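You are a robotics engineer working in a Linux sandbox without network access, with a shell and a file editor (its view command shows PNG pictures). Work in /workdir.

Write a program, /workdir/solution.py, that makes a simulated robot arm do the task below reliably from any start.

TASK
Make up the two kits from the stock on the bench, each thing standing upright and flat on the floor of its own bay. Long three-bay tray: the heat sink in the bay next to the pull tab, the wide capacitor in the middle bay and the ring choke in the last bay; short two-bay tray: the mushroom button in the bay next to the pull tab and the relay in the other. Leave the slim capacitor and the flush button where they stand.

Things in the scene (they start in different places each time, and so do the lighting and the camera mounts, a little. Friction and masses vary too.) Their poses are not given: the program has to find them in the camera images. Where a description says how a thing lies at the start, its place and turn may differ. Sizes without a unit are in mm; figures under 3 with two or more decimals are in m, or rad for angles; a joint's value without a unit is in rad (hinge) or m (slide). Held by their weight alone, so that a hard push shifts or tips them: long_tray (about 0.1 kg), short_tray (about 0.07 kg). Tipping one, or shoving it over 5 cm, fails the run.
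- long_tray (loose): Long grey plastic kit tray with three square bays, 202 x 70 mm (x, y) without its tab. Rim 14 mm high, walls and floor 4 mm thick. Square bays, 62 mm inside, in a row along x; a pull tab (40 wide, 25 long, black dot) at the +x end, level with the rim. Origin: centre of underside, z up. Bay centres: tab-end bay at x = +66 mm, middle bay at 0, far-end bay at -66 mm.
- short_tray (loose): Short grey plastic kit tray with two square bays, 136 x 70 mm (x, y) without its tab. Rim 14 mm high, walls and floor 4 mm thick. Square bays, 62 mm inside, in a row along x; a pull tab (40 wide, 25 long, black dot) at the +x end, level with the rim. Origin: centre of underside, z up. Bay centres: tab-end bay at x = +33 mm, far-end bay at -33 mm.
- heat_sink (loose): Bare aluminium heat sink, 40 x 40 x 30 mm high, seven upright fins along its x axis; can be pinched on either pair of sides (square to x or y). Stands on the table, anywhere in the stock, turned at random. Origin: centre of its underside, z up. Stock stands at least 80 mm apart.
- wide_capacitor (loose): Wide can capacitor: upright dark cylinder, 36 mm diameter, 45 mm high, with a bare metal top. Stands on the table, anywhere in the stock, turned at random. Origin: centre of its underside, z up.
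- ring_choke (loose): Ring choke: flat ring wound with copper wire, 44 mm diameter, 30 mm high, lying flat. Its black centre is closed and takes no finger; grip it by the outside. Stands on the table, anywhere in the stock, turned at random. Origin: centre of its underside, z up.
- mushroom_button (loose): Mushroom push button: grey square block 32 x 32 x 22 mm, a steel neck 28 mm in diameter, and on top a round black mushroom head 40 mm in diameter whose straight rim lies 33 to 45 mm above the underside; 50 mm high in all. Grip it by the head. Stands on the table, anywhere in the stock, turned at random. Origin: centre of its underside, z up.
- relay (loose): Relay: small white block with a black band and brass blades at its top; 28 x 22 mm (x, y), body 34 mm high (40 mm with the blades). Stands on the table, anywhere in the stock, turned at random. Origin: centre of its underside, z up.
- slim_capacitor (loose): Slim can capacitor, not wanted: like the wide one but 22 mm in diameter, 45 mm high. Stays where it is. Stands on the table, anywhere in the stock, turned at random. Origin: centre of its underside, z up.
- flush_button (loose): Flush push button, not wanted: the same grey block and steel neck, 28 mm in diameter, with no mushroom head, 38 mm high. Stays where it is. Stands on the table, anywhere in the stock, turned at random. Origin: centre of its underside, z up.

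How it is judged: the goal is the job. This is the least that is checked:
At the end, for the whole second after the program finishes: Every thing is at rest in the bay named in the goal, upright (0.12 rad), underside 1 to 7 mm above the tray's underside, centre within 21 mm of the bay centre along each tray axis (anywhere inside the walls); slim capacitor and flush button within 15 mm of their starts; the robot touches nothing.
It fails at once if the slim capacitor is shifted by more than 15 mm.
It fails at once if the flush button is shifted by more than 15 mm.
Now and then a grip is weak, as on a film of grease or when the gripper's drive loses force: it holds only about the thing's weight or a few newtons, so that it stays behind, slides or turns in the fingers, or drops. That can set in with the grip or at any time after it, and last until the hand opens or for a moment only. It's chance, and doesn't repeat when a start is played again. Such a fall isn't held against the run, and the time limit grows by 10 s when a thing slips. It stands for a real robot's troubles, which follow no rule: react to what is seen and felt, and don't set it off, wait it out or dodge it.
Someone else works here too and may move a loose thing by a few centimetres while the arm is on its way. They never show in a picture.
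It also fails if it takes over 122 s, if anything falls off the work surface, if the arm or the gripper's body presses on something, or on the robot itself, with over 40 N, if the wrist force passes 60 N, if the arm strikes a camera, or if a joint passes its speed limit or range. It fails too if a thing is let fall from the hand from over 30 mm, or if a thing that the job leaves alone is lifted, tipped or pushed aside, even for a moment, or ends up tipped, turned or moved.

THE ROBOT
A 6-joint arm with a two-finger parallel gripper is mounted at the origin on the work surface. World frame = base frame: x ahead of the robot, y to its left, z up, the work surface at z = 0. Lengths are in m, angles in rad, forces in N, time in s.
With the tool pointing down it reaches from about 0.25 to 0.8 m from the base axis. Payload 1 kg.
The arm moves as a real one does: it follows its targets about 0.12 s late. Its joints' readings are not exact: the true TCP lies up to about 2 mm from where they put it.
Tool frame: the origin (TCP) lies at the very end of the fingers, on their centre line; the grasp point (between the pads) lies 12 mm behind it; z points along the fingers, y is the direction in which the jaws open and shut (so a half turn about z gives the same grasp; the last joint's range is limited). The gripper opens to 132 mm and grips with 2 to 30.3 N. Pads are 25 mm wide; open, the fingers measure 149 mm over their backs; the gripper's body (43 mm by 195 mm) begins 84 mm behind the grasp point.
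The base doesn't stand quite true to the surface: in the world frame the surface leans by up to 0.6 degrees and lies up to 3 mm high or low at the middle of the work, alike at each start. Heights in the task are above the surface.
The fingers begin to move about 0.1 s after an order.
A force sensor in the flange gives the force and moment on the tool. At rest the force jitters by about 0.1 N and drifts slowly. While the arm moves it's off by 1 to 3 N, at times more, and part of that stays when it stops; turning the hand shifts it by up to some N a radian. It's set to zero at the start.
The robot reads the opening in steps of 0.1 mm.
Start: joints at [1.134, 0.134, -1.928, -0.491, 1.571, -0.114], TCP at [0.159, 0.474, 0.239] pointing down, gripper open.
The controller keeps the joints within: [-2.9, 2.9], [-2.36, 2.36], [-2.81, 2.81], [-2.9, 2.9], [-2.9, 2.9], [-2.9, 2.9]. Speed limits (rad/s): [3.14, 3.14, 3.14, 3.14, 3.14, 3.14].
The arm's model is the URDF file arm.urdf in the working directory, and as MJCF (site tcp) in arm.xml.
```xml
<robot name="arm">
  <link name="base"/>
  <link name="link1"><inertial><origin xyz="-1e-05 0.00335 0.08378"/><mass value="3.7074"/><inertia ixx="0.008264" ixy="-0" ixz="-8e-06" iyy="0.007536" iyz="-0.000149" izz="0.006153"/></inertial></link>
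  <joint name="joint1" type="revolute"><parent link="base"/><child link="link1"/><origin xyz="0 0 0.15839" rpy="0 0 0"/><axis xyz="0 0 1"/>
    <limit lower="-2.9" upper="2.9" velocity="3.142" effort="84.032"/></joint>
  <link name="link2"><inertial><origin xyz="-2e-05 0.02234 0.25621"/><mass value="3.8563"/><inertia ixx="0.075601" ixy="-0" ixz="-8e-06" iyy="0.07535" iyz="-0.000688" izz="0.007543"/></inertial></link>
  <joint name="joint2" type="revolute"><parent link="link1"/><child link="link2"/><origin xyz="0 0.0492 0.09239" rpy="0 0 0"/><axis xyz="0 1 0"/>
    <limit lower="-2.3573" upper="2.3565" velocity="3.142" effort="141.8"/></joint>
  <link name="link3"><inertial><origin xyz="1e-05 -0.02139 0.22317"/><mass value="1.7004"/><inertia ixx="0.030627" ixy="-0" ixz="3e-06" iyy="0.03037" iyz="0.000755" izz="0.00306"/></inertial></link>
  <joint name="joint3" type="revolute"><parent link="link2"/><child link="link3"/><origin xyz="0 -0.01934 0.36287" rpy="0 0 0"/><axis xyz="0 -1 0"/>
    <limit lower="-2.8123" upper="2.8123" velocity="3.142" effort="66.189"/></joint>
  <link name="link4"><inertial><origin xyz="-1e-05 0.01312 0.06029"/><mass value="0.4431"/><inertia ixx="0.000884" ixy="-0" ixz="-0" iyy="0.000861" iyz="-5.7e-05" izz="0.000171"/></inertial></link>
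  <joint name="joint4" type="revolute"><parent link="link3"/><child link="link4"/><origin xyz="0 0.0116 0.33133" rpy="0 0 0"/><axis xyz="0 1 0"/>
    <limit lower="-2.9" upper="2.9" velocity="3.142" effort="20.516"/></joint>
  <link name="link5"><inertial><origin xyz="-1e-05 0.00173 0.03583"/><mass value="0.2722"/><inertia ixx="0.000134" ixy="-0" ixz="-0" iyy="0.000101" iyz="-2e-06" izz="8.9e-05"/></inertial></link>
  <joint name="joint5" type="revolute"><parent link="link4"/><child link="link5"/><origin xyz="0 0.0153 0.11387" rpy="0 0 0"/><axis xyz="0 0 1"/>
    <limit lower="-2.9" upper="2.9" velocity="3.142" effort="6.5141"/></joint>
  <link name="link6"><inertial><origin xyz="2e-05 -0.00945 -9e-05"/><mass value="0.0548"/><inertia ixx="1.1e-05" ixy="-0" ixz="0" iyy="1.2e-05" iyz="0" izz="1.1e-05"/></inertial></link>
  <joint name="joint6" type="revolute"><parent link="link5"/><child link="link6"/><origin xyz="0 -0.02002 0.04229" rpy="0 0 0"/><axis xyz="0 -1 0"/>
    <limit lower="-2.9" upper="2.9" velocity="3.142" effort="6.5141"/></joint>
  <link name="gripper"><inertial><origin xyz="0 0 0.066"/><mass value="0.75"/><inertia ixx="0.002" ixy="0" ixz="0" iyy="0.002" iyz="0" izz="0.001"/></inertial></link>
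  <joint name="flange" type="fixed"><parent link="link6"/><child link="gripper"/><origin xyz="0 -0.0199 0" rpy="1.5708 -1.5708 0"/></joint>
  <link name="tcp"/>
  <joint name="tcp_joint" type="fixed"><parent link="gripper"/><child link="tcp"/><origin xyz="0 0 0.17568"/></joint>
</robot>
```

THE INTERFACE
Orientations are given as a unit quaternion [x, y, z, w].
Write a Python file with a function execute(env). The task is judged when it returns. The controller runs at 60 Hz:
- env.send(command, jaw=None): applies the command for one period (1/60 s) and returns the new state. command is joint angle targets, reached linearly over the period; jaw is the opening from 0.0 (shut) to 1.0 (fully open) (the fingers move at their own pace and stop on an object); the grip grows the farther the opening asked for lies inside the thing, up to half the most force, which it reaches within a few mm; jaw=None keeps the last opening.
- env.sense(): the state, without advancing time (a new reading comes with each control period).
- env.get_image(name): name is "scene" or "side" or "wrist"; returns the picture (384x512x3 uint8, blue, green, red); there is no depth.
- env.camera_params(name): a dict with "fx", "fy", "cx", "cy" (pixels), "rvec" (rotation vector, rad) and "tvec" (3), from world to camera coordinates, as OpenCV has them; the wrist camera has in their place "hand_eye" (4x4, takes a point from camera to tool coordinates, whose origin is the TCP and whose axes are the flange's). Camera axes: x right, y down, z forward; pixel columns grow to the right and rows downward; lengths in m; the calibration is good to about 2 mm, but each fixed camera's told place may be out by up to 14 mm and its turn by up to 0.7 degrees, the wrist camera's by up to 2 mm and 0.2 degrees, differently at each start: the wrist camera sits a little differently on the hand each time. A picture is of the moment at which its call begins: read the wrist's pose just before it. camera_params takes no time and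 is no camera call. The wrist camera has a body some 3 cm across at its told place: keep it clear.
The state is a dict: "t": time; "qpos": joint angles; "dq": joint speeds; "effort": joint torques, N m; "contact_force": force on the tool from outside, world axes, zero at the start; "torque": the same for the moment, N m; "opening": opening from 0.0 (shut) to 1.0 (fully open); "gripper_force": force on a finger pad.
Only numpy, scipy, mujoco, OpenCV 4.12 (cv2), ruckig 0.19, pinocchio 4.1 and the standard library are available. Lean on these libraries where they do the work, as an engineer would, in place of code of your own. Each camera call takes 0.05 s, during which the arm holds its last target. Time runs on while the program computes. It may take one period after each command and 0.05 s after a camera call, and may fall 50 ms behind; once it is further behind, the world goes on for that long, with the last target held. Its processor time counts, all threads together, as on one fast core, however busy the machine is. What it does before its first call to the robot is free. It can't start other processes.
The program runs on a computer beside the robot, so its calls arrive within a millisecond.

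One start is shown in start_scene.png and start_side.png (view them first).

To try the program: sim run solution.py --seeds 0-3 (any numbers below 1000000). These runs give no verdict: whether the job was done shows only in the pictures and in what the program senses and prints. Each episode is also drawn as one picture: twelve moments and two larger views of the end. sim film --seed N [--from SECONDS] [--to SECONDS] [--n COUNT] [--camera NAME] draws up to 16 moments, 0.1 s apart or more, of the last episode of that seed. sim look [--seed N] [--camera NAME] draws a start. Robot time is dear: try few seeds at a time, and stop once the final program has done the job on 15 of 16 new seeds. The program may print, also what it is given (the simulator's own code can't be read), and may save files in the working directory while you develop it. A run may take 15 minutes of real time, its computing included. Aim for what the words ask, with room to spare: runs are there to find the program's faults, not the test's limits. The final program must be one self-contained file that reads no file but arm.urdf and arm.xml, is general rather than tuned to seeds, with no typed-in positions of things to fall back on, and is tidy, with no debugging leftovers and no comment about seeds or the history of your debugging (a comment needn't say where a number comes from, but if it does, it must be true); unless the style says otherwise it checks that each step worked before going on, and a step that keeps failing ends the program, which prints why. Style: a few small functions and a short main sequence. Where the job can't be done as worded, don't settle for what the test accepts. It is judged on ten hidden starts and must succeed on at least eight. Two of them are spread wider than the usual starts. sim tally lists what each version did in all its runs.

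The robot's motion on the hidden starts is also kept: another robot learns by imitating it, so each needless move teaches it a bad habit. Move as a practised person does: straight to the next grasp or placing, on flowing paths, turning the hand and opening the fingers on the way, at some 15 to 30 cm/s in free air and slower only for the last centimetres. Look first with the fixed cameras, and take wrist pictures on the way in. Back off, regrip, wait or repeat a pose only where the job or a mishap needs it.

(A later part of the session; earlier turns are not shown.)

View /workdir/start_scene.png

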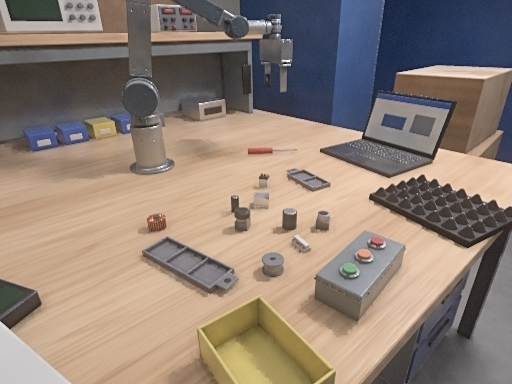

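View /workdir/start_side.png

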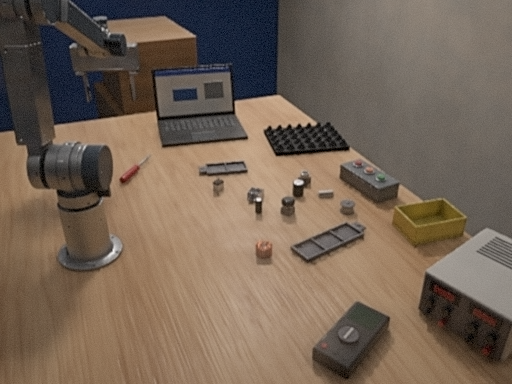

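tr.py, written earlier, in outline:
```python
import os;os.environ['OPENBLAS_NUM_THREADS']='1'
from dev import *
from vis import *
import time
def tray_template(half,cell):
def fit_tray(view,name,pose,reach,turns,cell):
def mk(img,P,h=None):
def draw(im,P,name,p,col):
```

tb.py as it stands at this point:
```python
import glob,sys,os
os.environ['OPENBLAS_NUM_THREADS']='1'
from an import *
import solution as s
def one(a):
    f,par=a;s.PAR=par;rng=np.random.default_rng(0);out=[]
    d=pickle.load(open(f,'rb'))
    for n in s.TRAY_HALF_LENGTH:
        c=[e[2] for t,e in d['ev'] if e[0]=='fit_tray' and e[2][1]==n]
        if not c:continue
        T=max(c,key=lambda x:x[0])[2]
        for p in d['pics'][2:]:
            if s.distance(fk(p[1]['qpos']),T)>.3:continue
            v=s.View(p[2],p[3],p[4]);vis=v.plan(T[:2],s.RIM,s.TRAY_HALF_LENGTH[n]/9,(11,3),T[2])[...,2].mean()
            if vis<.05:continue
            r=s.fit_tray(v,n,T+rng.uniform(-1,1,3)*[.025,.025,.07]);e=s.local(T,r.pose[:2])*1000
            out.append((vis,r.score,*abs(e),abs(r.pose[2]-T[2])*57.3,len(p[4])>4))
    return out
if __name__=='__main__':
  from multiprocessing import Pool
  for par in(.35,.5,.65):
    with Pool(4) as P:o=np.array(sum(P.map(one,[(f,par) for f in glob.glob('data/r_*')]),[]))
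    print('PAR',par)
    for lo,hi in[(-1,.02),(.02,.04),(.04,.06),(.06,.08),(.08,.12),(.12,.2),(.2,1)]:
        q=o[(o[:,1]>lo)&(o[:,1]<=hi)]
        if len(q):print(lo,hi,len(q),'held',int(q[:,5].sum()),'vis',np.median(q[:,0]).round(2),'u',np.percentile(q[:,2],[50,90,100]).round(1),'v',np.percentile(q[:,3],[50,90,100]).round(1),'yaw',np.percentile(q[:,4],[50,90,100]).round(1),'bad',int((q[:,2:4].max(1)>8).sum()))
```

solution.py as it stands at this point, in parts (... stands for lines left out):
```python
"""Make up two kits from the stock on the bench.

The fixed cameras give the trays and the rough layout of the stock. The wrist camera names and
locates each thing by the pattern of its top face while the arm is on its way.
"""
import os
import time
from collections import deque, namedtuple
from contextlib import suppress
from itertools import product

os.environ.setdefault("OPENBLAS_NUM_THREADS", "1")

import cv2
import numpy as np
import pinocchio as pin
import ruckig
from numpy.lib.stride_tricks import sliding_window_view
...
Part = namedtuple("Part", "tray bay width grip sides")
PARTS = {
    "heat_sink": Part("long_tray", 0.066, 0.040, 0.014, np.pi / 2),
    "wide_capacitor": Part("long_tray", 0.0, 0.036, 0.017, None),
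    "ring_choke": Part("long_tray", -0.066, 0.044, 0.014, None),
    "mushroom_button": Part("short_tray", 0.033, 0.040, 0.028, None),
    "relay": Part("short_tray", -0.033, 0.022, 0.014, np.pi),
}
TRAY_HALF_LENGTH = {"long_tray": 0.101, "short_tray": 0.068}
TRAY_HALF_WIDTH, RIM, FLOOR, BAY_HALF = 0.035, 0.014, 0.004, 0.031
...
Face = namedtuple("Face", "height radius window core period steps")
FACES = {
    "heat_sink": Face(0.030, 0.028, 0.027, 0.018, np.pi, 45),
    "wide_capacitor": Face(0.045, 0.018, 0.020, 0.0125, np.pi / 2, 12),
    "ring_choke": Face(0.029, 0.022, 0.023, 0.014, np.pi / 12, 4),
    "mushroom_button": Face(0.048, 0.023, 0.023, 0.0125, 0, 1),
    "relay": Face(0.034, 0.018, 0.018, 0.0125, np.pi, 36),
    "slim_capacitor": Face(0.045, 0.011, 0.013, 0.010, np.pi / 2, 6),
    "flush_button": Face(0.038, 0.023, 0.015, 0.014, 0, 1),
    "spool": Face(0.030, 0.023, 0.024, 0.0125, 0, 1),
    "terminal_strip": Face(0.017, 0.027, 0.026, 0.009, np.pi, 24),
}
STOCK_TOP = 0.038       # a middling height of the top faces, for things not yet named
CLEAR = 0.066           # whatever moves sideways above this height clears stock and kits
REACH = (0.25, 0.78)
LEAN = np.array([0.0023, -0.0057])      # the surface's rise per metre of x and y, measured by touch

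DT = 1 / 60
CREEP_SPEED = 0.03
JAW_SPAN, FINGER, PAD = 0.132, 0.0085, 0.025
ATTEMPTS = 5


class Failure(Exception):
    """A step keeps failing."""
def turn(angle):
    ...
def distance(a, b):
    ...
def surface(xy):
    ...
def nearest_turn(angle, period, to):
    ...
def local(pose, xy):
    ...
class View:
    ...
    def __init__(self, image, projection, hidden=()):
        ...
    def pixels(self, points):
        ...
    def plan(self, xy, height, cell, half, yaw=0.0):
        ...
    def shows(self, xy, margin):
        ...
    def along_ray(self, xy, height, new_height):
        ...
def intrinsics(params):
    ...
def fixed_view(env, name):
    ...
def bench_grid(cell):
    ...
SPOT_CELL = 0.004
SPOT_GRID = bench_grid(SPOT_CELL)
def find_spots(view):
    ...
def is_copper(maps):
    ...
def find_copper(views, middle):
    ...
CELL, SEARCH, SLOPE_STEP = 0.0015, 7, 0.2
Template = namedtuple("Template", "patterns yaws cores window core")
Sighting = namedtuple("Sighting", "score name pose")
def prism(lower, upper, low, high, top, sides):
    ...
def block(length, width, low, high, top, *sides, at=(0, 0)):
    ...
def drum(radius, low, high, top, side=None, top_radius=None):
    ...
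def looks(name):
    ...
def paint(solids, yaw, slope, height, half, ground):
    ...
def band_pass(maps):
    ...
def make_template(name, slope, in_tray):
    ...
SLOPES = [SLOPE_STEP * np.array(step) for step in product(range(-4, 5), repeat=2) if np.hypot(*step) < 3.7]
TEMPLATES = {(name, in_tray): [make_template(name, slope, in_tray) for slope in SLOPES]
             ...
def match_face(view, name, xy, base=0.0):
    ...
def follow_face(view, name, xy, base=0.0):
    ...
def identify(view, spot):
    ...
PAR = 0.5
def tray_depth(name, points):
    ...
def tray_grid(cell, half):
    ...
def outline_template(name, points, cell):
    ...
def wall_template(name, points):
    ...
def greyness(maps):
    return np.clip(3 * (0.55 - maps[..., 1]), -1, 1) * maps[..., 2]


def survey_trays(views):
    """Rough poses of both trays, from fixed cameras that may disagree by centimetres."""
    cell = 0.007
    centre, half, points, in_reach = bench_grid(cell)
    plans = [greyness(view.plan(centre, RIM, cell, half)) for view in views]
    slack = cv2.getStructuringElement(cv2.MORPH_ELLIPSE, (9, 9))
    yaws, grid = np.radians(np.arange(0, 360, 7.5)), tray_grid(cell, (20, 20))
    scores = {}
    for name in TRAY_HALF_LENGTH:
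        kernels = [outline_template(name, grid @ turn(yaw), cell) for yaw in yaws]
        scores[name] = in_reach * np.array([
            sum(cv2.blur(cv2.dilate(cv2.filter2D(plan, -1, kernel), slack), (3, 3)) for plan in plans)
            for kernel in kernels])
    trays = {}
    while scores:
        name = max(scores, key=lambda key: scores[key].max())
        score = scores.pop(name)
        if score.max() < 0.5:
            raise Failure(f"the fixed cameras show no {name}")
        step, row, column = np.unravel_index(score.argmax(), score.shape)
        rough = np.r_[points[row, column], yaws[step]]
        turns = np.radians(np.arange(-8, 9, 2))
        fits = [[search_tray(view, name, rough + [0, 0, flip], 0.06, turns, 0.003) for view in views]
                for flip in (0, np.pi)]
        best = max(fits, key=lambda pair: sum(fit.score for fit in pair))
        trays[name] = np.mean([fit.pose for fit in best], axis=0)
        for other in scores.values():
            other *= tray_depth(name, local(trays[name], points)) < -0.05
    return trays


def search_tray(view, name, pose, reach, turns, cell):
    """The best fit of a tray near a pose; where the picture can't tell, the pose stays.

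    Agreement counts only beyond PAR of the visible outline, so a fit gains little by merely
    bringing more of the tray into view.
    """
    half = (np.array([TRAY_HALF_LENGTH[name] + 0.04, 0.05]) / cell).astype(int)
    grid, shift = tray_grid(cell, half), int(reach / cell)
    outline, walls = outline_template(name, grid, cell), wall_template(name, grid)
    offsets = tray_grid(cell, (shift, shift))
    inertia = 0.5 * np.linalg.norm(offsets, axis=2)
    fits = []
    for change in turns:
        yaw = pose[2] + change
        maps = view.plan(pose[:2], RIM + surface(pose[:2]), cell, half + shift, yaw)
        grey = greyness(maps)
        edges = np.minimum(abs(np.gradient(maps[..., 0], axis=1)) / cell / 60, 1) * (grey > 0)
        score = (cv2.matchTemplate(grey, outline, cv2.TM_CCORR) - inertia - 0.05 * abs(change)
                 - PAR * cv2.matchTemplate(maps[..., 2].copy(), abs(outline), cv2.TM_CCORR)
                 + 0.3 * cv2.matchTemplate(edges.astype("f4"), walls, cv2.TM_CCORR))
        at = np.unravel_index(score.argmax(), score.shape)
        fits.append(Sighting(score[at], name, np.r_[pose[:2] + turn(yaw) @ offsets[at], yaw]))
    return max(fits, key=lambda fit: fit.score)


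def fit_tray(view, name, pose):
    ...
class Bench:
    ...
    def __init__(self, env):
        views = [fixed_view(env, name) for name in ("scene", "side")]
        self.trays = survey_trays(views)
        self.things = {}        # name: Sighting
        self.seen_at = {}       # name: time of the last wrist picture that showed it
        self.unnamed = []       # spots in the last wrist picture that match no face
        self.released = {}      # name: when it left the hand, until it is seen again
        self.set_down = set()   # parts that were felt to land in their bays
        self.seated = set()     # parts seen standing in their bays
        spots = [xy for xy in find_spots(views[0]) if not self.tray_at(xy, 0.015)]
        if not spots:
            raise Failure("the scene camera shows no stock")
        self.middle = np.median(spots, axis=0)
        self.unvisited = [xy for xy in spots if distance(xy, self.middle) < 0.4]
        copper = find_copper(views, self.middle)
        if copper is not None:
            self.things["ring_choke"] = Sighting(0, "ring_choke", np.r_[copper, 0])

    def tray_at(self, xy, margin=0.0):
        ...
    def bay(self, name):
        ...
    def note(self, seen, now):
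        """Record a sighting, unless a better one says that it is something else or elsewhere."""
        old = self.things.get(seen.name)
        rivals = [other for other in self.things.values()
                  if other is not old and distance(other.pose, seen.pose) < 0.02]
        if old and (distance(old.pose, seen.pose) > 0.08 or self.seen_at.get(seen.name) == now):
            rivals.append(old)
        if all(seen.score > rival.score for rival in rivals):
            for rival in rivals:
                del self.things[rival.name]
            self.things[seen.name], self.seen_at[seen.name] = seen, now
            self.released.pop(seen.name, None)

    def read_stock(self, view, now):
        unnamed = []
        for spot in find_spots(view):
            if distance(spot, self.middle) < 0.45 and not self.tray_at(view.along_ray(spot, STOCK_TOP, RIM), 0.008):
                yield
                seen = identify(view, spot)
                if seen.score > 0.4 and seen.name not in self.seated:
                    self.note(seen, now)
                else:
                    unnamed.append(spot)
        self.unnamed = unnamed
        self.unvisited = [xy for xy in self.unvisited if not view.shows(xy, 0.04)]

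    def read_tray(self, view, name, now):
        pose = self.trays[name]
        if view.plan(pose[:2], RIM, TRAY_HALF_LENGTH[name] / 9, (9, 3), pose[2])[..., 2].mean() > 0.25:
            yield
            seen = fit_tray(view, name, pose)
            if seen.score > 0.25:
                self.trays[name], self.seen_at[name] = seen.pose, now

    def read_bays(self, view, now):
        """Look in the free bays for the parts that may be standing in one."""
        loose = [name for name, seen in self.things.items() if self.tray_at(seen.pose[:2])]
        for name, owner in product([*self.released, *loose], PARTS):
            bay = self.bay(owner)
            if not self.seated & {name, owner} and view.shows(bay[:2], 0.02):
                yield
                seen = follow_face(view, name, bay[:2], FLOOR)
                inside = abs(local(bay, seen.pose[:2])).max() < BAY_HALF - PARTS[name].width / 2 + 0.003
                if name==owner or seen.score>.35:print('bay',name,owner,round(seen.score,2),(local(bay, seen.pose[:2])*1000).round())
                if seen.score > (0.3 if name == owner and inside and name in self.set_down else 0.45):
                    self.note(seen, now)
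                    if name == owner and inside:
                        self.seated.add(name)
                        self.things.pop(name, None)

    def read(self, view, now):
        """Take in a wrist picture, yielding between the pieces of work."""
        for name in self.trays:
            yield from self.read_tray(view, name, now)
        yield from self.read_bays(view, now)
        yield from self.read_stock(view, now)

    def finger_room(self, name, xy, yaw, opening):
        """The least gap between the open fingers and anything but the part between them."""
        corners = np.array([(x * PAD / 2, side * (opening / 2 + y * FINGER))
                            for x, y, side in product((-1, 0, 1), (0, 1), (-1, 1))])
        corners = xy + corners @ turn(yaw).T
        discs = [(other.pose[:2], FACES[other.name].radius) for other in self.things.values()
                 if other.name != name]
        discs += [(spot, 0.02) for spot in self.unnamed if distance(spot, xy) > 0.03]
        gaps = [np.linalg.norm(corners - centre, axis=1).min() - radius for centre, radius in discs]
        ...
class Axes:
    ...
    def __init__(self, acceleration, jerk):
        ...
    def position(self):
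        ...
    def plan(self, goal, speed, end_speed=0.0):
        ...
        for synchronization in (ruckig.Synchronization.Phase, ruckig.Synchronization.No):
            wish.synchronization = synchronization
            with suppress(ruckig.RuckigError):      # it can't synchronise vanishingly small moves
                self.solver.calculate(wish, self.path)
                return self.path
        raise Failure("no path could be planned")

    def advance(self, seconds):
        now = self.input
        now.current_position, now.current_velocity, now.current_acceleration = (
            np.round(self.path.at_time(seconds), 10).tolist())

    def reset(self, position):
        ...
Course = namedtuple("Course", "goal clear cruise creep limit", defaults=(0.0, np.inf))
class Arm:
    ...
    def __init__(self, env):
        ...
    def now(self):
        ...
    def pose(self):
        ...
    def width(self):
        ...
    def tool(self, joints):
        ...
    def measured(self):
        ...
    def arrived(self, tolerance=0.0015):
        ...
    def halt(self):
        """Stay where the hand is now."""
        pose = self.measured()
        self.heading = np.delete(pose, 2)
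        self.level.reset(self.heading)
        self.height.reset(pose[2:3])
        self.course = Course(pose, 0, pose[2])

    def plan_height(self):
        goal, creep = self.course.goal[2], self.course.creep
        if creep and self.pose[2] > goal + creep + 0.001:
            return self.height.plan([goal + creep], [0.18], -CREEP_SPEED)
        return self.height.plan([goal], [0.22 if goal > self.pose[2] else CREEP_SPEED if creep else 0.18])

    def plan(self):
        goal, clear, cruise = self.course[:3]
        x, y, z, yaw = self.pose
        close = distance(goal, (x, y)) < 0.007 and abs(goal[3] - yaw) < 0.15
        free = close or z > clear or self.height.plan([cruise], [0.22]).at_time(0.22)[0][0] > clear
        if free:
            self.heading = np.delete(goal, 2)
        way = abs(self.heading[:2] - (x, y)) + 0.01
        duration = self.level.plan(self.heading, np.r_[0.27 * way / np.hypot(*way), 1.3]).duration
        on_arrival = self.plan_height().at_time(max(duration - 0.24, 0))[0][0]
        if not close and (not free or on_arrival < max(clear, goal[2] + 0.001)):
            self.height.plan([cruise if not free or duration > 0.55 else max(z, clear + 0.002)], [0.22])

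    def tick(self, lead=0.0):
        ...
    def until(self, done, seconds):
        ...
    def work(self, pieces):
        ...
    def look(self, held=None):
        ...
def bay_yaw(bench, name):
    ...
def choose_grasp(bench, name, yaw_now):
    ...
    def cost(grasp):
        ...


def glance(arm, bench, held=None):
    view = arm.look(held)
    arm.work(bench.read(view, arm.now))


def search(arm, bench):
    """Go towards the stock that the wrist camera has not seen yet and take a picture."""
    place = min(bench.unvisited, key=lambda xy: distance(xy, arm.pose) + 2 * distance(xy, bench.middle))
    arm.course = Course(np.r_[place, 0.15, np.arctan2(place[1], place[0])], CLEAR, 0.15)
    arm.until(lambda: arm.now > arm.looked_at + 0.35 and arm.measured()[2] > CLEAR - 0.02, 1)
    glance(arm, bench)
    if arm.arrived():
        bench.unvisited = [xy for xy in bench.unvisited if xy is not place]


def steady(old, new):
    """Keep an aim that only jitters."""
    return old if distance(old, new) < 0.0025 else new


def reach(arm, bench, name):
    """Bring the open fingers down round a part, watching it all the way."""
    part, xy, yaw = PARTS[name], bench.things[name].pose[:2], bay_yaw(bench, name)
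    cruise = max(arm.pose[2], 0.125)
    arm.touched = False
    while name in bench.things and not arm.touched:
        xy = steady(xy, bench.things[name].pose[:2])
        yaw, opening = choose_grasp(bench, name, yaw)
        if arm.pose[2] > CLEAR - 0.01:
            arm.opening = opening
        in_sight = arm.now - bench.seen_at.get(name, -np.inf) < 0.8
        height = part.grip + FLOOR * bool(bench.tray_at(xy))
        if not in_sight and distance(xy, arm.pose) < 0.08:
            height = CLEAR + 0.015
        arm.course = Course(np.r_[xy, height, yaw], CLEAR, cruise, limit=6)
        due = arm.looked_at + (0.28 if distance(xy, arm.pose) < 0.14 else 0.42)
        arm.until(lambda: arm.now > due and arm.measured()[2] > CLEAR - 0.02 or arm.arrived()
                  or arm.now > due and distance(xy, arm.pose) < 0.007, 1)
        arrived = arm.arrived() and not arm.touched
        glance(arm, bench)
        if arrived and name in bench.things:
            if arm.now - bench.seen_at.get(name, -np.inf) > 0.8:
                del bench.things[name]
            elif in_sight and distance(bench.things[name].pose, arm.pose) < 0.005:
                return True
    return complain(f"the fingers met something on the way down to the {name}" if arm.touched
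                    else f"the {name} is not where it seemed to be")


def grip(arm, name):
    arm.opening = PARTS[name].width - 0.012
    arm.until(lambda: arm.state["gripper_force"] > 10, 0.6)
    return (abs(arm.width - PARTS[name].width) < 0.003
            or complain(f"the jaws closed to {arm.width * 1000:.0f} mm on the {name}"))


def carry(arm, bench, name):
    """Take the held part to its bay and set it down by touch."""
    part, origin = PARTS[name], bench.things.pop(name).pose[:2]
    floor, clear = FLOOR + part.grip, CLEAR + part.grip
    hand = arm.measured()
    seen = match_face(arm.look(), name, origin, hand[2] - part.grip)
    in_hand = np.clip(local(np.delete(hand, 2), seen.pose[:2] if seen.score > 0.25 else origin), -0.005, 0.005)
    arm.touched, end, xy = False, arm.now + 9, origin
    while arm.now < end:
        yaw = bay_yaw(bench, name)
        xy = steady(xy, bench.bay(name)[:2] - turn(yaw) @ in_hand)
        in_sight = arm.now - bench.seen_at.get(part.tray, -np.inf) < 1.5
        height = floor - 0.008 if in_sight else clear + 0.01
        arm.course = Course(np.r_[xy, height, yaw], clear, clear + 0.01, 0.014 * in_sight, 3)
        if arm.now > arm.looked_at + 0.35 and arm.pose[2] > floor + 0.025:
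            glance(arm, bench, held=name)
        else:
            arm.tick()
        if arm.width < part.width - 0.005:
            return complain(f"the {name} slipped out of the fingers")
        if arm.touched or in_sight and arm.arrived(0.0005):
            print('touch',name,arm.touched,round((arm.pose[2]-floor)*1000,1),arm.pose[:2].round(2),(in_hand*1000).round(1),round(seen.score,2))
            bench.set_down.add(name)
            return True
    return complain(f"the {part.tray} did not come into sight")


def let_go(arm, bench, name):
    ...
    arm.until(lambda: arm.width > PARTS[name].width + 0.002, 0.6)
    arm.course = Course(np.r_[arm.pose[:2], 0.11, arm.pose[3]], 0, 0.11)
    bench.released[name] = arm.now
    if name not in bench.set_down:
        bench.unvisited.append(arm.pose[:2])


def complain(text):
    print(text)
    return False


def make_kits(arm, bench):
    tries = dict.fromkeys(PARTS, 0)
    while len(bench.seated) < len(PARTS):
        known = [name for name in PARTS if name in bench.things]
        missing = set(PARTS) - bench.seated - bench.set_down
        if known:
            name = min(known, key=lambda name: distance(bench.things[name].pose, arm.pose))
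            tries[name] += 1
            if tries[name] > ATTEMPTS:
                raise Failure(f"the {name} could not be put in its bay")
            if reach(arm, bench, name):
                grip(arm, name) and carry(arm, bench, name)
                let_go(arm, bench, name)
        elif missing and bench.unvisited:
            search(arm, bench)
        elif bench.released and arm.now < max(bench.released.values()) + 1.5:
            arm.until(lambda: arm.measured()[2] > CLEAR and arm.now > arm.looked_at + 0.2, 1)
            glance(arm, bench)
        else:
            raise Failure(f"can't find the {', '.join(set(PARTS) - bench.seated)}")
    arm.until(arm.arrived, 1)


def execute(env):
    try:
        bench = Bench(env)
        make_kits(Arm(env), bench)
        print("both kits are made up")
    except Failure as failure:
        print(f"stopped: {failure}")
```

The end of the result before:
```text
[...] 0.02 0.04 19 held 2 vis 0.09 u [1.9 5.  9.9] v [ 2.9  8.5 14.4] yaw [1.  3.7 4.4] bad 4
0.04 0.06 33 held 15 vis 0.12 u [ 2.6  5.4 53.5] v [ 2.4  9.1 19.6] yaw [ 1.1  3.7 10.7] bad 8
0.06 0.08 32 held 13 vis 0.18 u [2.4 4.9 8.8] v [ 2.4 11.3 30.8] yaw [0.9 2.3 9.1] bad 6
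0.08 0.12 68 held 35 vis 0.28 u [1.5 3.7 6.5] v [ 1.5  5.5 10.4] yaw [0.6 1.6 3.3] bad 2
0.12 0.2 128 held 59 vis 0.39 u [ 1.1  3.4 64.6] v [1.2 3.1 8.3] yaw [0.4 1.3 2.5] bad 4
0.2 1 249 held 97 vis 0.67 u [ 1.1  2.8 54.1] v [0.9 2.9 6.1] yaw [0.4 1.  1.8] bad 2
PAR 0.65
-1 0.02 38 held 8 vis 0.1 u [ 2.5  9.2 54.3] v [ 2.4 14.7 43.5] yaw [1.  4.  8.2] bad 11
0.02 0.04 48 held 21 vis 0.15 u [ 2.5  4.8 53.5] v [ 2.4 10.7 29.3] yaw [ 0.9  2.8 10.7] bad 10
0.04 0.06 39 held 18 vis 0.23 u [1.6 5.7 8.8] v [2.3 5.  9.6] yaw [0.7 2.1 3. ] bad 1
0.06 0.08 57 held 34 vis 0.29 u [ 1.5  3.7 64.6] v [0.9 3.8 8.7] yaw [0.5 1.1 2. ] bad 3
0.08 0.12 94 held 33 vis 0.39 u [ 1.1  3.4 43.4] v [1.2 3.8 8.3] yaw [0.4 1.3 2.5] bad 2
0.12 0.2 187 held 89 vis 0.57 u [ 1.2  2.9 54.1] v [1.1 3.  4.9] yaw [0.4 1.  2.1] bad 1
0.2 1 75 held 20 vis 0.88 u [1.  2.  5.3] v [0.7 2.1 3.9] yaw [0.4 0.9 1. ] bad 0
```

```bash
cd /workdir; cat > tb2.py <<'E'
from tb import *
from tr import draw
s.PAR=.6;o=[]
for f in glob.glob('data/r_*'):
    rng=np.random.default_rng(0);d=pickle.load(open(f,'rb'))
    for n in s.TRAY_HALF_LENGTH:
        c=[e[2] for t,e in d['ev'] if e[0]=='fit_tray' and e[2][1]==n]
        if not c:continue
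        T=max(c,key=lambda x:x[0])[2]
        for p in d['pics'][2:]:
            if s.distance(fk(p[1]['qpos']),T)>.3:continue
            v=s.View(p[2],p[3],p[4]);vis=v.plan(T[:2],s.RIM,s.TRAY_HALF_LENGTH[n]/9,(11,3),T[2])[...,2].mean()
            if vis<.05:continue
            r=s.fit_tray(v,n,T+rng.uniform(-1,1,3)*[.025,.025,.07]);e=s.local(T,r.pose[:2])*1000
            if abs(e).max()>8 and r.score>.045:
                im=p[2].copy();draw(im,p[3],n[:-5],T,(0,255,0));draw(im,p[3],n[:-5],r.pose,(0,0,255));cv2.putText(im,'%.2f %.2f'%(r.score,vis),(5,15),0,.5,(0,255,255));o.append(im)
print(len(o));cv2.imwrite('v1.png',tile(o[:12],4))
E
python3 tb2.py
```

View /workdir/v1.png

```text
8
```

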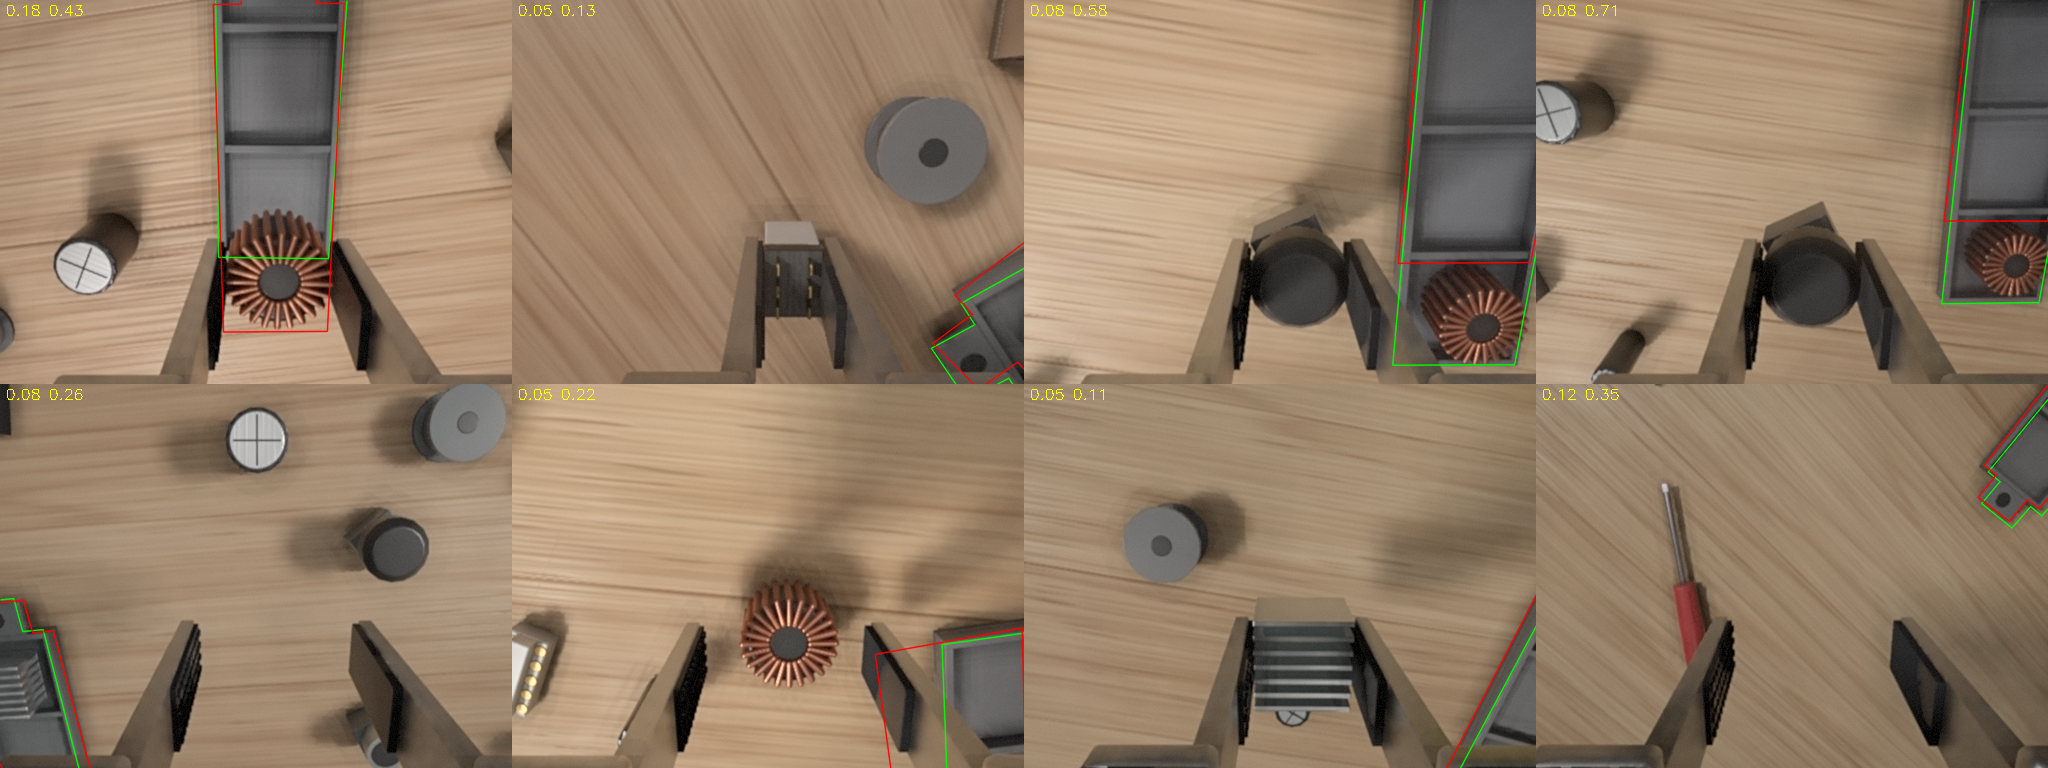

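```bash
cd /workdir; python3 - <<'E'
s=open('solution.py').read()
s=s.replace('''    return np.clip(3 * (0.55 - maps[..., 1]), -1, 1) * maps[..., 2]''','''    """1 on grey, -1 on wood, 0 on copper and where the view is blocked."""
    return np.interp(maps[..., 1], (0.22, 0.88, 1.25, 1.4), (1, -1, -1, 0)).astype("f4") * maps[..., 2]''')
s=s.replace("+ 0.3 * cv2.matchTemplate(edges","+ WW * cv2.matchTemplate(edges").replace("PAR = 0.5\n","PAR = 0.5\nWW = 1\nEG=60\n").replace("/ cell / 60","/ cell / EG")
open('solution.py','w').write(s)
s=open('tb.py').read()
s=s.replace("s.PAR=par","s.PAR,s.WW,s.EG=par").replace("(.35,.5,.65)","[(.6,.3,60),(.6,1,60),(.6,1,30),(.7,1.5,60)]").replace("[(-1,.02),(.02,.04),(.04,.06),(.06,.08),(.08,.12),(.12,.2),(.2,1)]","[(-1,.04),(.04,.06),(.06,.08),(.08,.12),(.12,1)]")
open('tb.py','w').write(s)
E
python3 tb.py
```

```text
PAR (0.6, 0.3, 60)
-1 0.04 51 held 17 vis 0.09 u [ 2.5  7.8 12.9] v [ 2.1 11.  45. ] yaw [1.2 3.3 8.2] bad 14
0.04 0.06 38 held 14 vis 0.17 u [1.8 4.7 8.8] v [ 2.4 10.2 29.3] yaw [0.9 2.8 9.1] bad 6
0.06 0.08 39 held 16 vis 0.3 u [2.2 5.7 6.6] v [2.2 5.  7.6] yaw [0.7 1.9 3. ] bad 0
0.08 0.12 90 held 53 vis 0.29 u [1.4 3.5 6.1] v [1.1 3.7 8.7] yaw [0.4 1.1 3. ] bad 1
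0.12 1 320 held 123 vis 0.61 u [ 1.1  2.8 54.1] v [1.  2.9 8.3] yaw [0.4 1.  2.1] bad 2
PAR (0.6, 1, 60)
-1 0.04 16 held 4 vis 0.08 u [ 3.2 10.9 14.6] v [ 3.5 11.6 16. ] yaw [ 1.4  5.6 10. ] bad 7
0.04 0.06 26 held 10 vis 0.09 u [ 2.   4.4 61.9] v [ 3.1  8.9 21.7] yaw [0.9 3.9 6.1] bad 6
0.06 0.08 22 held 10 vis 0.14 u [2.  3.7 4.1] v [ 2.4 13.8 31.6] yaw [1.1 2.5 5.1] bad 4
0.08 0.12 51 held 18 vis 0.19 u [ 1.6  4.4 11.5] v [ 2.  11.5 19.2] yaw [ 0.9  2.8 12.8] bad 9
0.12 1 423 held 181 vis 0.57 u [ 1.4  4.4 13.2] v [ 1.   3.3 10.3] yaw [ 0.5  1.2 17.1] bad 8
PAR (0.6, 1, 30)
-1 0.04 12 held 3 vis 0.08 u [3.4 6.8 9.6] v [ 5.9  9.  16. ] yaw [ 1.   4.2 11. ] bad 6
0.04 0.06 26 held 11 vis 0.09 u [ 2.6 10.7 32.9] v [ 2.5 10.2 22.6] yaw [ 1.4  5.6 10.3] bad 9
0.06 0.08 25 held 10 vis 0.13 u [1.9 3.6 7.7] v [ 3.7 10.  32.7] yaw [1.  3.  6.1] bad 5
0.08 0.12 55 held 18 vis 0.21 u [ 2.3  7.3 13.4] v [ 1.8 10.6 29.5] yaw [ 0.7  4.5 19.8] bad 11
0.12 1 420 held 181 vis 0.57 u [ 1.4  4.  54.1] v [1.  3.2 8.3] yaw [0.4 1.1 3. ] bad 10
PAR (0.7, 1.5, 60)
-1 0.04 18 held 7 vis 0.1 u [ 3.7 14.4 22.1] v [ 5.9 11.  14.5] yaw [ 1.1  4.8 11. ] bad 7
0.04 0.06 22 held 8 vis 0.09 u [ 1.8  4.1 60.7] v [ 2.4  7.7 14.3] yaw [1.4 5.2 6.3] bad 3
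0.06 0.08 22 held 11 vis 0.13 u [ 1.9  4.1 13.7] v [ 3.4  9.  21.7] yaw [1.2 4.6 9.1] bad 5
0.08 0.12 47 held 12 vis 0.22 u [ 2.   5.7 13.1] v [ 1.8 11.8 31.6] yaw [0.8 2.8 6.7] bad 11
0.12 1 429 held 185 vis 0.56 u [ 1.5  4.9 58.6] v [ 1.1  3.4 19.2] yaw [ 0.5  1.4 19.1] bad 12
```

```bash
cd /workdir; python3 - <<'E'
s=open('solution.py').read()
def rep(a,b):
    global s
    assert a in s,a
    s=s.replace(a,b)
def between(a,b,new):
    global s
    i=s.index(a);j=s.index(b,i);s=s[:i]+new+s[j:]
rep("PAR = 0.5\nWW = 1\nEG=60\n\n\n","");rep("- PAR * cv2","- 0.6 * cv2");rep("+ WW *","+ 0.45 *");rep("/ EG","/ 60");rep("beyond PAR of","beyond 60 % of");rep("inertia = 0.5","inertia = 0.8")
rep("if score.max() < 0.5:","if score.max() < 0.45:")
between("    def read_stock(","    def read(self",'''    def read_stock(self, view, now):
        spots, unnamed = find_spots(view), []
        for spot in spots:
            if distance(spot, self.middle) < 0.45 and not self.tray_at(view.along_ray(spot, STOCK_TOP, RIM), 0.008):
                yield
                seen = identify(view, spot)
                old = self.things.get(seen.name)
                needed = 0.33 if old and distance(old.pose, seen.pose) < 0.01 else 0.43
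                if seen.score > needed and seen.name not in self.seated and not self.tray_at(seen.pose[:2], 0.005):
                    self.note(seen, now)
                else:
                    unnamed.append(spot)
        self.unnamed = unnamed
        self.unvisited = [xy for xy in self.unvisited if self.tray_at(xy) or not view.shows(xy, 0.04)]
        for name, old in list(self.things.items()):     # forget things whose place is plainly empty
            xy = old.pose[:2]
            if (old.score and not self.tray_at(xy) and view.shows(xy, 0.035)
                    and all(distance(xy, spot) > 0.03 for spot in spots)):
                del self.things[name]
                self.unvisited.append(xy)

    def read_tray(self, view, name, now):
        pose = self.trays[name]
        if view.plan(pose[:2], RIM, TRAY_HALF_LENGTH[name] / 9, (11, 3), pose[2])[..., 2].mean() > 0.15:
            yield
            seen = fit_tray(view, name, pose)
            if seen.score > 0.075:
                self.trays[name], self.seen_at[name] = seen.pose, now

    def read_bays(self, view, now):
        """Look in the free bays for the parts that may be standing in one."""
        loose = [name for name, seen in self.things.items() if self.tray_at(seen.pose[:2])]
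        for name, owner in product([*self.dropped, *self.set_down, *loose], PARTS):
            bay = self.bay(owner)
            expected = name == owner and name in self.set_down
            free = not (self.seated | self.set_down) & {name, owner}
            if (expected or free) and view.shows(view.along_ray(bay[:2], FACES[name].height, STOCK_TOP), 0.013):
                yield
                seen = follow_face(view, name, bay[:2], FLOOR)
                inside = abs(local(bay, seen.pose[:2])).max() < BAY_HALF - PARTS[name].width / 2 + 0.003
                if name==owner or seen.score>.35:print('bay',name,owner,round(seen.score,2),(local(bay, seen.pose[:2])*1000).round())
                if seen.score > (0.28 if expected and inside else 0.42):
                    self.note(seen, now)
                    if name == owner and inside:
                        self.seated.add(name)
                        self.things.pop(name, None)

''')
rep("        self.released = {}      # name: when it left the hand, until it is seen again\n        self.set_down = set()   # parts that were felt to land in their bays\n","        self.dropped = set()    # parts that got away and have not been seen since\n        self.set_down = set()   # parts felt to land in their bays and not seen since\n")
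rep("            self.released.pop(seen.name, None)\n","            self.dropped.discard(seen.name)\n            self.set_down.discard(seen.name)\n")
rep('''    def advance(self, seconds):''','''    def glide(self, velocity):
        """Plan to change to a steady velocity."""
        self.input.control_interface = ruckig.ControlInterface.Velocity
        self.plan(self.position, [1.0], velocity)
        self.input.control_interface = ruckig.ControlInterface.Position
        return self.path

    def advance(self, seconds):''')
between("    def plan_height(","    def plan(self):",'''    def plan_height(self):
        goal, creep, z = self.course.goal[2], self.course.creep, self.pose[2]
        if creep and z > goal + 0.003:
            braking = self.height.glide(-CREEP_SPEED)
            if braking.at_time(braking.duration)[0][0] < goal + creep + 0.003:
                return braking
        return self.height.plan([goal], [0.22 if goal > z else 0.18])

''')
rep("CREEP_SPEED = 0.03","CREEP_SPEED = 0.025");rep("np.hypot(*way), 1.3]","np.hypot(*way), 1.5]")
between("def search(arm","def steady(",'''def search(arm, bench):
    """Head for a place that the wrist camera has yet to see, and take a picture on the way."""
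    place = min(bench.unvisited, key=lambda xy: distance(xy, arm.pose) + 2 * distance(xy, bench.middle))
    yaw = np.clip(arm.course.goal[3], -0.8, 0.8)
    arm.course = Course(np.r_[place, 0.15, yaw], CLEAR, 0.15)
    arm.until(lambda: arm.now > arm.looked_at + 0.3 and arm.measured()[2] > CLEAR - 0.015, 1)
    arrived = arm.arrived()
    glance(arm, bench)
    if arrived:
        bench.unvisited = [xy for xy in bench.unvisited if xy is not place]


''')
rep("part.grip + FLOOR * bool(bench.tray_at(xy))","surface(xy) + FLOOR * bool(bench.tray_at(xy)) + part.grip")
rep("arm.measured()[2] > CLEAR - 0.02 or","arm.measured()[2] > CLEAR - 0.015 or")
between("def carry(","def complain(",'''def holding(arm, name):
    return arm.width > PARTS[name].width - 0.005


def carry(arm, bench, name, in_hand):
    """Take the held part to its bay until it touches down; gives how far above the floor, or None."""
    part, xy = PARTS[name], arm.pose[:2]
    clear, end = CLEAR + part.grip, arm.now + 8
    arm.touched = False
    while holding(arm, name):
        yaw = bay_yaw(bench, name)
        xy = steady(xy, bench.bay(name)[:2] - turn(yaw) @ (in_hand, 0))
        floor = surface(xy) + FLOOR + part.grip
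        if arm.touched or arm.pose[2] < floor - 0.005 and distance(xy, arm.pose) < 0.007:
            print('touch',name,arm.touched,round((arm.pose[2]-floor)*1000,1),arm.pose[:2].round(2))
            return arm.pose[2] - floor
        if arm.now > end:
            raise Failure(f"can't make out the {part.tray} to put the {name} in")
        if part.tray in bench.seen_at or distance(xy, arm.pose) > 0.04:
            arm.course = Course(np.r_[xy, floor - 0.006, yaw], clear, clear + 0.01, 0.009, 3.5)
        else:
            arm.course = Course(np.r_[xy, 0.2, yaw], clear, 0.2)
        pause = 0.25 if distance(xy, arm.pose) < 0.14 else 0.45
        if arm.now > arm.looked_at + pause and arm.pose[2] > floor + 0.035:
            glance(arm, bench, held=name)
        else:
            arm.tick()
    return None


def place(arm, bench, name):
    """Set the held part down in its bay; if it lands high, lift it, look again and try once more."""
    in_hand = local(np.delete(arm.measured(), 2), bench.things.pop(name).pose[:2])[0]
    height = carry(arm, bench, name, in_hand)
    if height is not None and height > 0.006:
        print(f"the {name} touched down {height * 1000:.0f} mm early")
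        arm.course = Course(arm.pose + (0, 0, 0.07, 0), 0, 0)
        arm.until(arm.arrived, 1.5)
        glance(arm, bench, held=name)
        height = carry(arm, bench, name, in_hand)
    return height is not None or complain(f"the {name} slipped out of the fingers")


def let_go(arm, bench, name, placed):
    """Open the fingers and start to rise; a part that got away is looked for around here."""
    xy, yaw = arm.pose[:2], arm.pose[3]
    arm.opening = PARTS[name].width + 0.022
    if placed or holding(arm, name):
        arm.until(lambda: arm.state["gripper_force"] < 0.5, 0.6)
    arm.course = Course(np.r_[xy, 0.11, yaw], 0, 0.11)
    bench.things.pop(name, None)
    (bench.set_down if placed else bench.dropped).add(name)


''')
between("def make_kits(","def execute(",'''def next_part(arm, bench):
    """The nearest part still to be placed, looking for one if none is known; None when all are in."""
    rounds = 0
    while len(bench.seated) < len(PARTS):
        known = [name for name in PARTS if name in bench.things]
        if known:
            return min(known, key=lambda name: distance(bench.things[name].pose, arm.pose))
        missing = [name for name in PARTS if name not in bench.seated]
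        if rounds == 0 and set(missing) == bench.set_down:
            bench.unvisited = []
        if not bench.unvisited:
            if rounds == 2:
                raise Failure(f"can't see the {', '.join(missing)} standing upright anywhere")
            bench.unvisited = [bench.bay(name)[:2] for name in bench.set_down] or list(bench.stock)
            rounds += 1
        search(arm, bench)
    return None


def make_kits(arm, bench):
    tries = Counter()
    while name := next_part(arm, bench):
        tries[name] += 1
        if tries[name] > ATTEMPTS:
            raise Failure(f"the {name} could not be put in its bay in {ATTEMPTS} tries")
        if reach(arm, bench, name):
            placed = grip(arm, name) and place(arm, bench, name)
            let_go(arm, bench, name, placed)
            if not placed:
                bench.unvisited = [arm.pose[:2]]
    arm.course = Course(np.r_[arm.pose[:2], max(arm.pose[2], 0.11), arm.pose[3]], 0, 0.11)
    arm.until(arm.arrived, 1)


''')
rep("import deque,","import Counter, deque,")
rep("        self.unvisited = [xy for xy in spots if distance(xy, self.middle) < 0.4]\n","        self.stock = [xy for xy in spots if distance(xy, self.middle) < 0.4]\n        self.unvisited = list(self.stock)\n")
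open('solution.py','w').write(s)
E
cat > hook.py <<'E'
_tick=Arm.tick;_st={'n':0,'t':None,'done':set()}
_rng=np.random.default_rng()
_place=place
def place(arm,bench,name):
    _st['t']=None
    if name not in _st['done'] and len(_st['done'])<9:
        _st['done'].add(name);_st['t']=arm.now+_rng.uniform(.4,1.4);_st['w']=PARTS[name].width
    r=_place(arm,bench,name);_st['t']=None;return r
def tick(self,lead=0.):
    if _st['t'] and self.now>_st['t']:
        if self.now<_st['t']+.12:self.opening=_st['w']+.001
        else:self.opening=_st['w']-.012;print('DROP',self.pose.round(3));_st['t']=None
    _tick(self,lead)
Arm.tick=tick
E
sim run dbg.py --seeds 20-23 | grep -v drawn
```

```text
seed 20: ran (16.65 s, 1.17 s of it while the program computed)
  peaks (forces smoothed over 0.04 s; joint_speed as a share of its limit): {'wrist_N': 3.5, 'joint_speed': 0.4}; upsets: ['heat_sink was moved 26 mm at 2.7 s']
  printed:
    5.47 DROP [ 0.526  0.247  0.09  -0.466]
    5.64 the ring_choke slipped out of the fingers
    6.14 bay ring_choke heat_sink 0.51 [ -7. -20.]
    6.14 bay ring_choke ring_choke 0.08 [-15.  22.]
    6.44 bay ring_choke heat_sink 0.55 [ -7. -10.]
    6.44 bay ring_choke ring_choke 0.08 [-17.   3.]
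    6.79 bay ring_choke heat_sink 0.6 [ -8. -12.]
    6.79 bay ring_choke ring_choke 0.06 [-12.   5.]
    7.14 bay ring_choke heat_sink 0.58 [-10. -14.]
    7.42 bay ring_choke heat_sink 0.54 [-10. -14.]
    7.66 the jaws closed to 48 mm on the ring_choke
    8.41 bay ring_choke heat_sink 0.57 [-10. -13.]
    8.76 bay ring_choke heat_sink 0.54 [ -9. -11.]
    8.76 bay ring_choke ring_choke -0.01 [-11.  -0.]
    9.11 bay ring_choke heat_sink 0.59 [ -9. -11.]
    9.11 bay ring_choke ring_choke 0.06 [-13.  -5.]
    9.46 bay ring_choke heat_sink 0.54 [ -9. -11.]
    9.76 bay ring_choke heat_sink 0.56 [-10. -11.]
    9.84 bay ring_choke heat_sink 0.53 [-10. -13.]
    10.07 the jaws closed to 48 mm on the ring_choke
    10.76 bay ring_choke heat_sink 0.6 [ -9. -11.]
    11.16 bay ring_choke heat_sink 0.61 [ -9. -11.]
    11.16 bay ring_choke ring_choke 0.04 [-12.   5.]
    11.51 bay ring_choke heat_sink 0.56 [-9. -9.]
    11.51 bay ring_choke ring_choke 0.01 [-11.  -7.]
    11.86 bay ring_choke heat_sink 0.56 [-9. -9.]
    12.16 bay ring_choke heat_sink 0.56 [ -9. -11.]
    12.39 the jaws closed to 48 mm on the ring_choke
    13.09 bay ring_choke heat_sink 0.59 [-9. -8.]
    13.44 bay ring_choke heat_sink 0.58 [-9. -8.]
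    13.44 bay ring_choke ring_choke 0.04 [-12.  -7.]
    13.79 bay ring_choke heat_sink 0.57 [-9. -8.]
    13.79 bay ring_choke ring_choke 0.02 [-21.   0.]
    14.14 bay ring_choke heat_sink 0.59 [-9. -8.]
    14.34 bay ring_choke heat_sink 0.56 [-10. -10.]
    14.57 the jaws closed to 47 mm on the ring_choke
    15.28 bay ring_choke heat_sink 0.59 [-9. -7.]
    15.28 stopped: the ring_choke could not be put in its bay in 5 tries
    log 11094
seed 21: ran (33.17 s, 0.62 s of it while the program computed)
  peaks (forces smoothed over 0.04 s; joint_speed as a share of its limit): {'wrist_N': 9.97, 'joint_speed': 0.58}
  printed:
    6.04 DROP [ 0.433 -0.323  0.09   0.305]
    6.21 the ring_choke slipped out of the fingers
    6.51 bay ring_choke ring_choke 0.46 [ 3. -8.]
    10.88 DROP [0.591 0.224 0.078 0.112]
    11.04 the relay slipped out of the fingers
    11.69 bay relay relay 0.31 [-19. -13.]
    12.19 bay relay relay 0.24 [ 1. -0.]
    14.03 the heat_sink slipped out of the fingers
    16.21 DROP [0.674 0.007 0.104 0.105]
    16.44 the mushroom_button slipped out of the fingers
    16.71 bay mushroom_button mushroom_button 0.12 [-20.  14.]
    16.77 bay relay relay 0.24 [0. 3.]
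    17.06 bay mushroom_button mushroom_button 0.13 [-17.  14.]
    17.12 bay relay relay 0.23 [0. 1.]
    19.11 DROP [ 0.574 -0.145  0.093  0.201]
    19.27 the wide_capacitor slipped out of the fingers
    22.69 bay wide_capacitor wide_capacitor 0.06 [-12.  -7.]
    23.26 touch heat_sink True 1.7 [ 0.57 -0.33]
    23.89 bay heat_sink heat_sink 0.62 [ 3. -2.]
    25.23 the jaws closed to 36 mm on the mushroom_button
    27.21 the jaws closed to 36 mm on the mushroom_button
    29.19 the jaws closed to 36 mm on the mushroom_button
    31.18 the jaws closed to 36 mm on the mushroom_button
    31.73 stopped: the mushroom_button could not be put in its bay in 5 tries
    WEAK at 13.89 force 3.0
    log 2910
seed 22: stopped at 52.08 s: the program stopped with an error, or used up its computing time (52.08 s, 0.62 s of it while the program computed)
  peaks (forces smoothed over 0.04 s; joint_speed as a share of its limit): {'wrist_N': 14.55, 'joint_speed': 0.57}
  printed:
    Traceback (most recent call last):
      File "/workdir/dbg.py", line 40, in execute
        pickle.dump(dict(log=e.log,pics=e.pics,cp=e.cp,ev=plain(ev)),open('/workdir/data/r_%d.pkl'%key,'wb'))
        ~~~~~~~~~~~^^^^^^^^^^^^^^^^^^^^^^^^^^^^^^^^^^^^^^^^^^^^^^^^^^^^^^^^^^^^^^^^^^^^^^^^^^^^^^^^^^^^^^^^^^
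    OSError: [Errno 27] File too large
    4.91 DROP [ 0.563  0.181  0.09  -0.25 ]
    5.17 the ring_choke slipped out of the fingers
    7.83 bay ring_choke ring_choke 0.0 [-2.  1.]
    7.86 DROP [ 0.506  0.232  0.09  -0.333]
    8.03 the heat_sink slipped out of the fingers
    8.32 bay heat_sink heat_sink 0.1 [-18.   2.]
    8.36 bay ring_choke ring_choke 0.08 [-16.   8.]
    8.88 bay heat_sink heat_sink 0.08 [-11.   2.]
    8.89 bay heat_sink ring_choke 0.48 [-2.  4.]
    8.89 bay ring_choke ring_choke 0.01 [ 8. -1.]
    9.18 bay ring_choke ring_choke 0.01 [1. 0.]
    9.18 bay heat_sink ring_choke 0.48 [-4.  4.]
    11.53 DROP [ 0.531 -0.073  0.09   0.657]
    11.69 the relay slipped out of the fingers
    14.61 DROP [ 0.606  0.068  0.093 -0.131]
    14.84 the wide_capacitor slipped out of the fingers
    15.18 bay wide_capacitor wide_capacitor 0.15 [ 6. -2.]
    15.18 bay heat_sink heat_sink 0.17 [ -8. -15.]
    15.53 bay relay heat_sink 0.38 [ 8. 10.]
    15.53 bay heat_sink heat_sink 0.08 [-11.   2.]
    15.57 the ring_choke is not where it seemed to be
    15.89 bay heat_sink heat_sink 0.11 [-2. -9.]
    15.91 bay heat_sink ring_choke 0.49 [-3.  3.]
    16.23 bay heat_sink heat_sink 0.08 [-6. -1.]
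    16.24 bay heat_sink ring_choke 0.48 [-2.  4.]
    16.57 bay relay ring_choke 0.35 [ 7. -7.]
    16.59 bay heat_sink heat_sink 0.09 [-4. -7.]
    16.59 bay heat_sink ring_choke 0.48 [-0.  3.]
    16.94 bay heat_sink ring_choke 0.46 [-3.  3.]
    17.27 bay relay wide_capacitor 0.4 [ 9. 12.]
    17.29 bay heat_sink ring_choke 0.44 [-8.  3.]
    17.62 bay relay wide_capacitor 0.36 [ 9. 10.]
    17.64 bay heat_sink ring_choke 0.36 [-7.  4.]
    19.69 touch heat_sink True 1.6 [0.67 0.23]
    20.34 bay heat_sink heat_sink 0.42 [3. 0.]
    21.41 the ring_choke is not where it seemed to be
    22.09 bay relay wide_capacitor 0.38 [ 4. 13.]
    25.81 touch wide_capacitor True 0.8 [0.6  0.24]
    26.46 bay wide_capacitor wide_capacitor 0.64 [-1. -2.]
    27.18 the ring_choke is not where it seemed to be
    31.09 bay relay relay 0.27 [-8.  5.]
    31.39 DROP [ 0.582 -0.365  0.054  0.251]
    31.49 touch mushroom_button True 21.2 [ 0.58 -0.36]
    31.49 the mushroom_button touched down 21 mm early
    32.11 bay relay relay 0.35 [  8. -13.]
    32.11 the mushroom_button slipped out of the fingers
    32.61 bay mushroom_button mushroom_button 0.31 [-2. -1.]
    32.67 bay relay relay 0.31 [-10.   5.]
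    37.33 touch ring_choke True 0.7 [0.53 0.25]
    37.99 bay ring_choke ring_choke 0.64 [3. 0.]
    39.83 bay mushroom_button mushroom_button 0.37 [-2. -3.]
    39.89 bay relay relay 0.28 [-10.   2.]
    40.21 bay mushroom_button mushroom_button 0.32 [-1. -3.]
    40.21 bay relay relay 0.38 [-12.   7.]
    40.58 bay mushroom_button mushroom_button 0.35 [-2. -4.]
    40.58 bay relay relay 0.4 [-10. -12.]
    40.96 bay mushroom_button mushroom_button 0.35 [-2. -4.]
    40.96 bay relay relay 0.36 [  8. -13.]
    41.33 bay mushroom_button mushroom_button 0.35 [-2. -3.]
    41.33 bay relay relay 0.24 [-8.  5.]
    50.36 bay mushroom_button mushroom_button 0.45 [-3. -4.]
    51.38 touch relay True 1.8 [ 0.64 -0.35]
    51.96 bay relay relay 0.43 [-1.  0.]
    52.08 both kits are made up
    log 52657
seed 23: ran (40.82 s, 1.03 s of it while the program computed)
  peaks (forces smoothed over 0.04 s; joint_speed as a share of its limit): {'wrist_N': 11.15, 'joint_speed': 0.56}; upsets: ['heat_sink was moved 27 mm at 2.4 s']
  printed:
    5.04 DROP [ 0.406  0.278  0.09  -0.06 ]
    5.21 the ring_choke slipped out of the fingers
    6.04 bay ring_choke ring_choke 0.02 [13. -7.]
    7.53 DROP [ 0.453  0.211  0.093 -0.091]
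    7.64 bay ring_choke ring_choke 0.06 [-13.  13.]
    7.69 the wide_capacitor slipped out of the fingers
    10.46 bay ring_choke ring_choke 0.02 [15. -8.]
    11.56 touch wide_capacitor True 1.0 [0.47 0.33]
    12.21 bay ring_choke ring_choke 0.03 [24.  2.]
    12.21 bay wide_capacitor wide_capacitor 0.68 [ 0. -1.]
    12.59 bay ring_choke ring_choke 0.02 [21.  0.]
    12.97 bay ring_choke ring_choke 0.02 [17. -0.]
    13.36 bay ring_choke ring_choke 0.02 [11.  0.]
    14.09 bay ring_choke ring_choke 0.1 [-13.  16.]
    16.86 DROP [0.528 0.09  0.09  1.043]
    17.07 the relay slipped out of the fingers
    20.23 DROP [ 0.576  0.204  0.09  -0.401]
    20.44 the heat_sink slipped out of the fingers
    22.43 the mushroom_button is not where it seemed to be
    25.88 touch heat_sink True 0.8 [0.53 0.32]
    26.54 bay heat_sink heat_sink 0.5 [ 2. -1.]
    26.93 bay ring_choke ring_choke 0.02 [-12.  -0.]
    27.31 bay ring_choke ring_choke 0.09 [-14.  -1.]
    27.69 bay ring_choke ring_choke 0.09 [-14.  -1.]
    29.68 the jaws closed to 28 mm on the mushroom_button
    32.12 the jaws closed to 28 mm on the mushroom_button
    34.61 the jaws closed to 28 mm on the mushroom_button
    37.36 the mushroom_button is not where it seemed to be
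    39.42 stopped: the mushroom_button could not be put in its bay in 5 tries
    WEAK at 4.33 force 6.9
    log 97784
4 run
```

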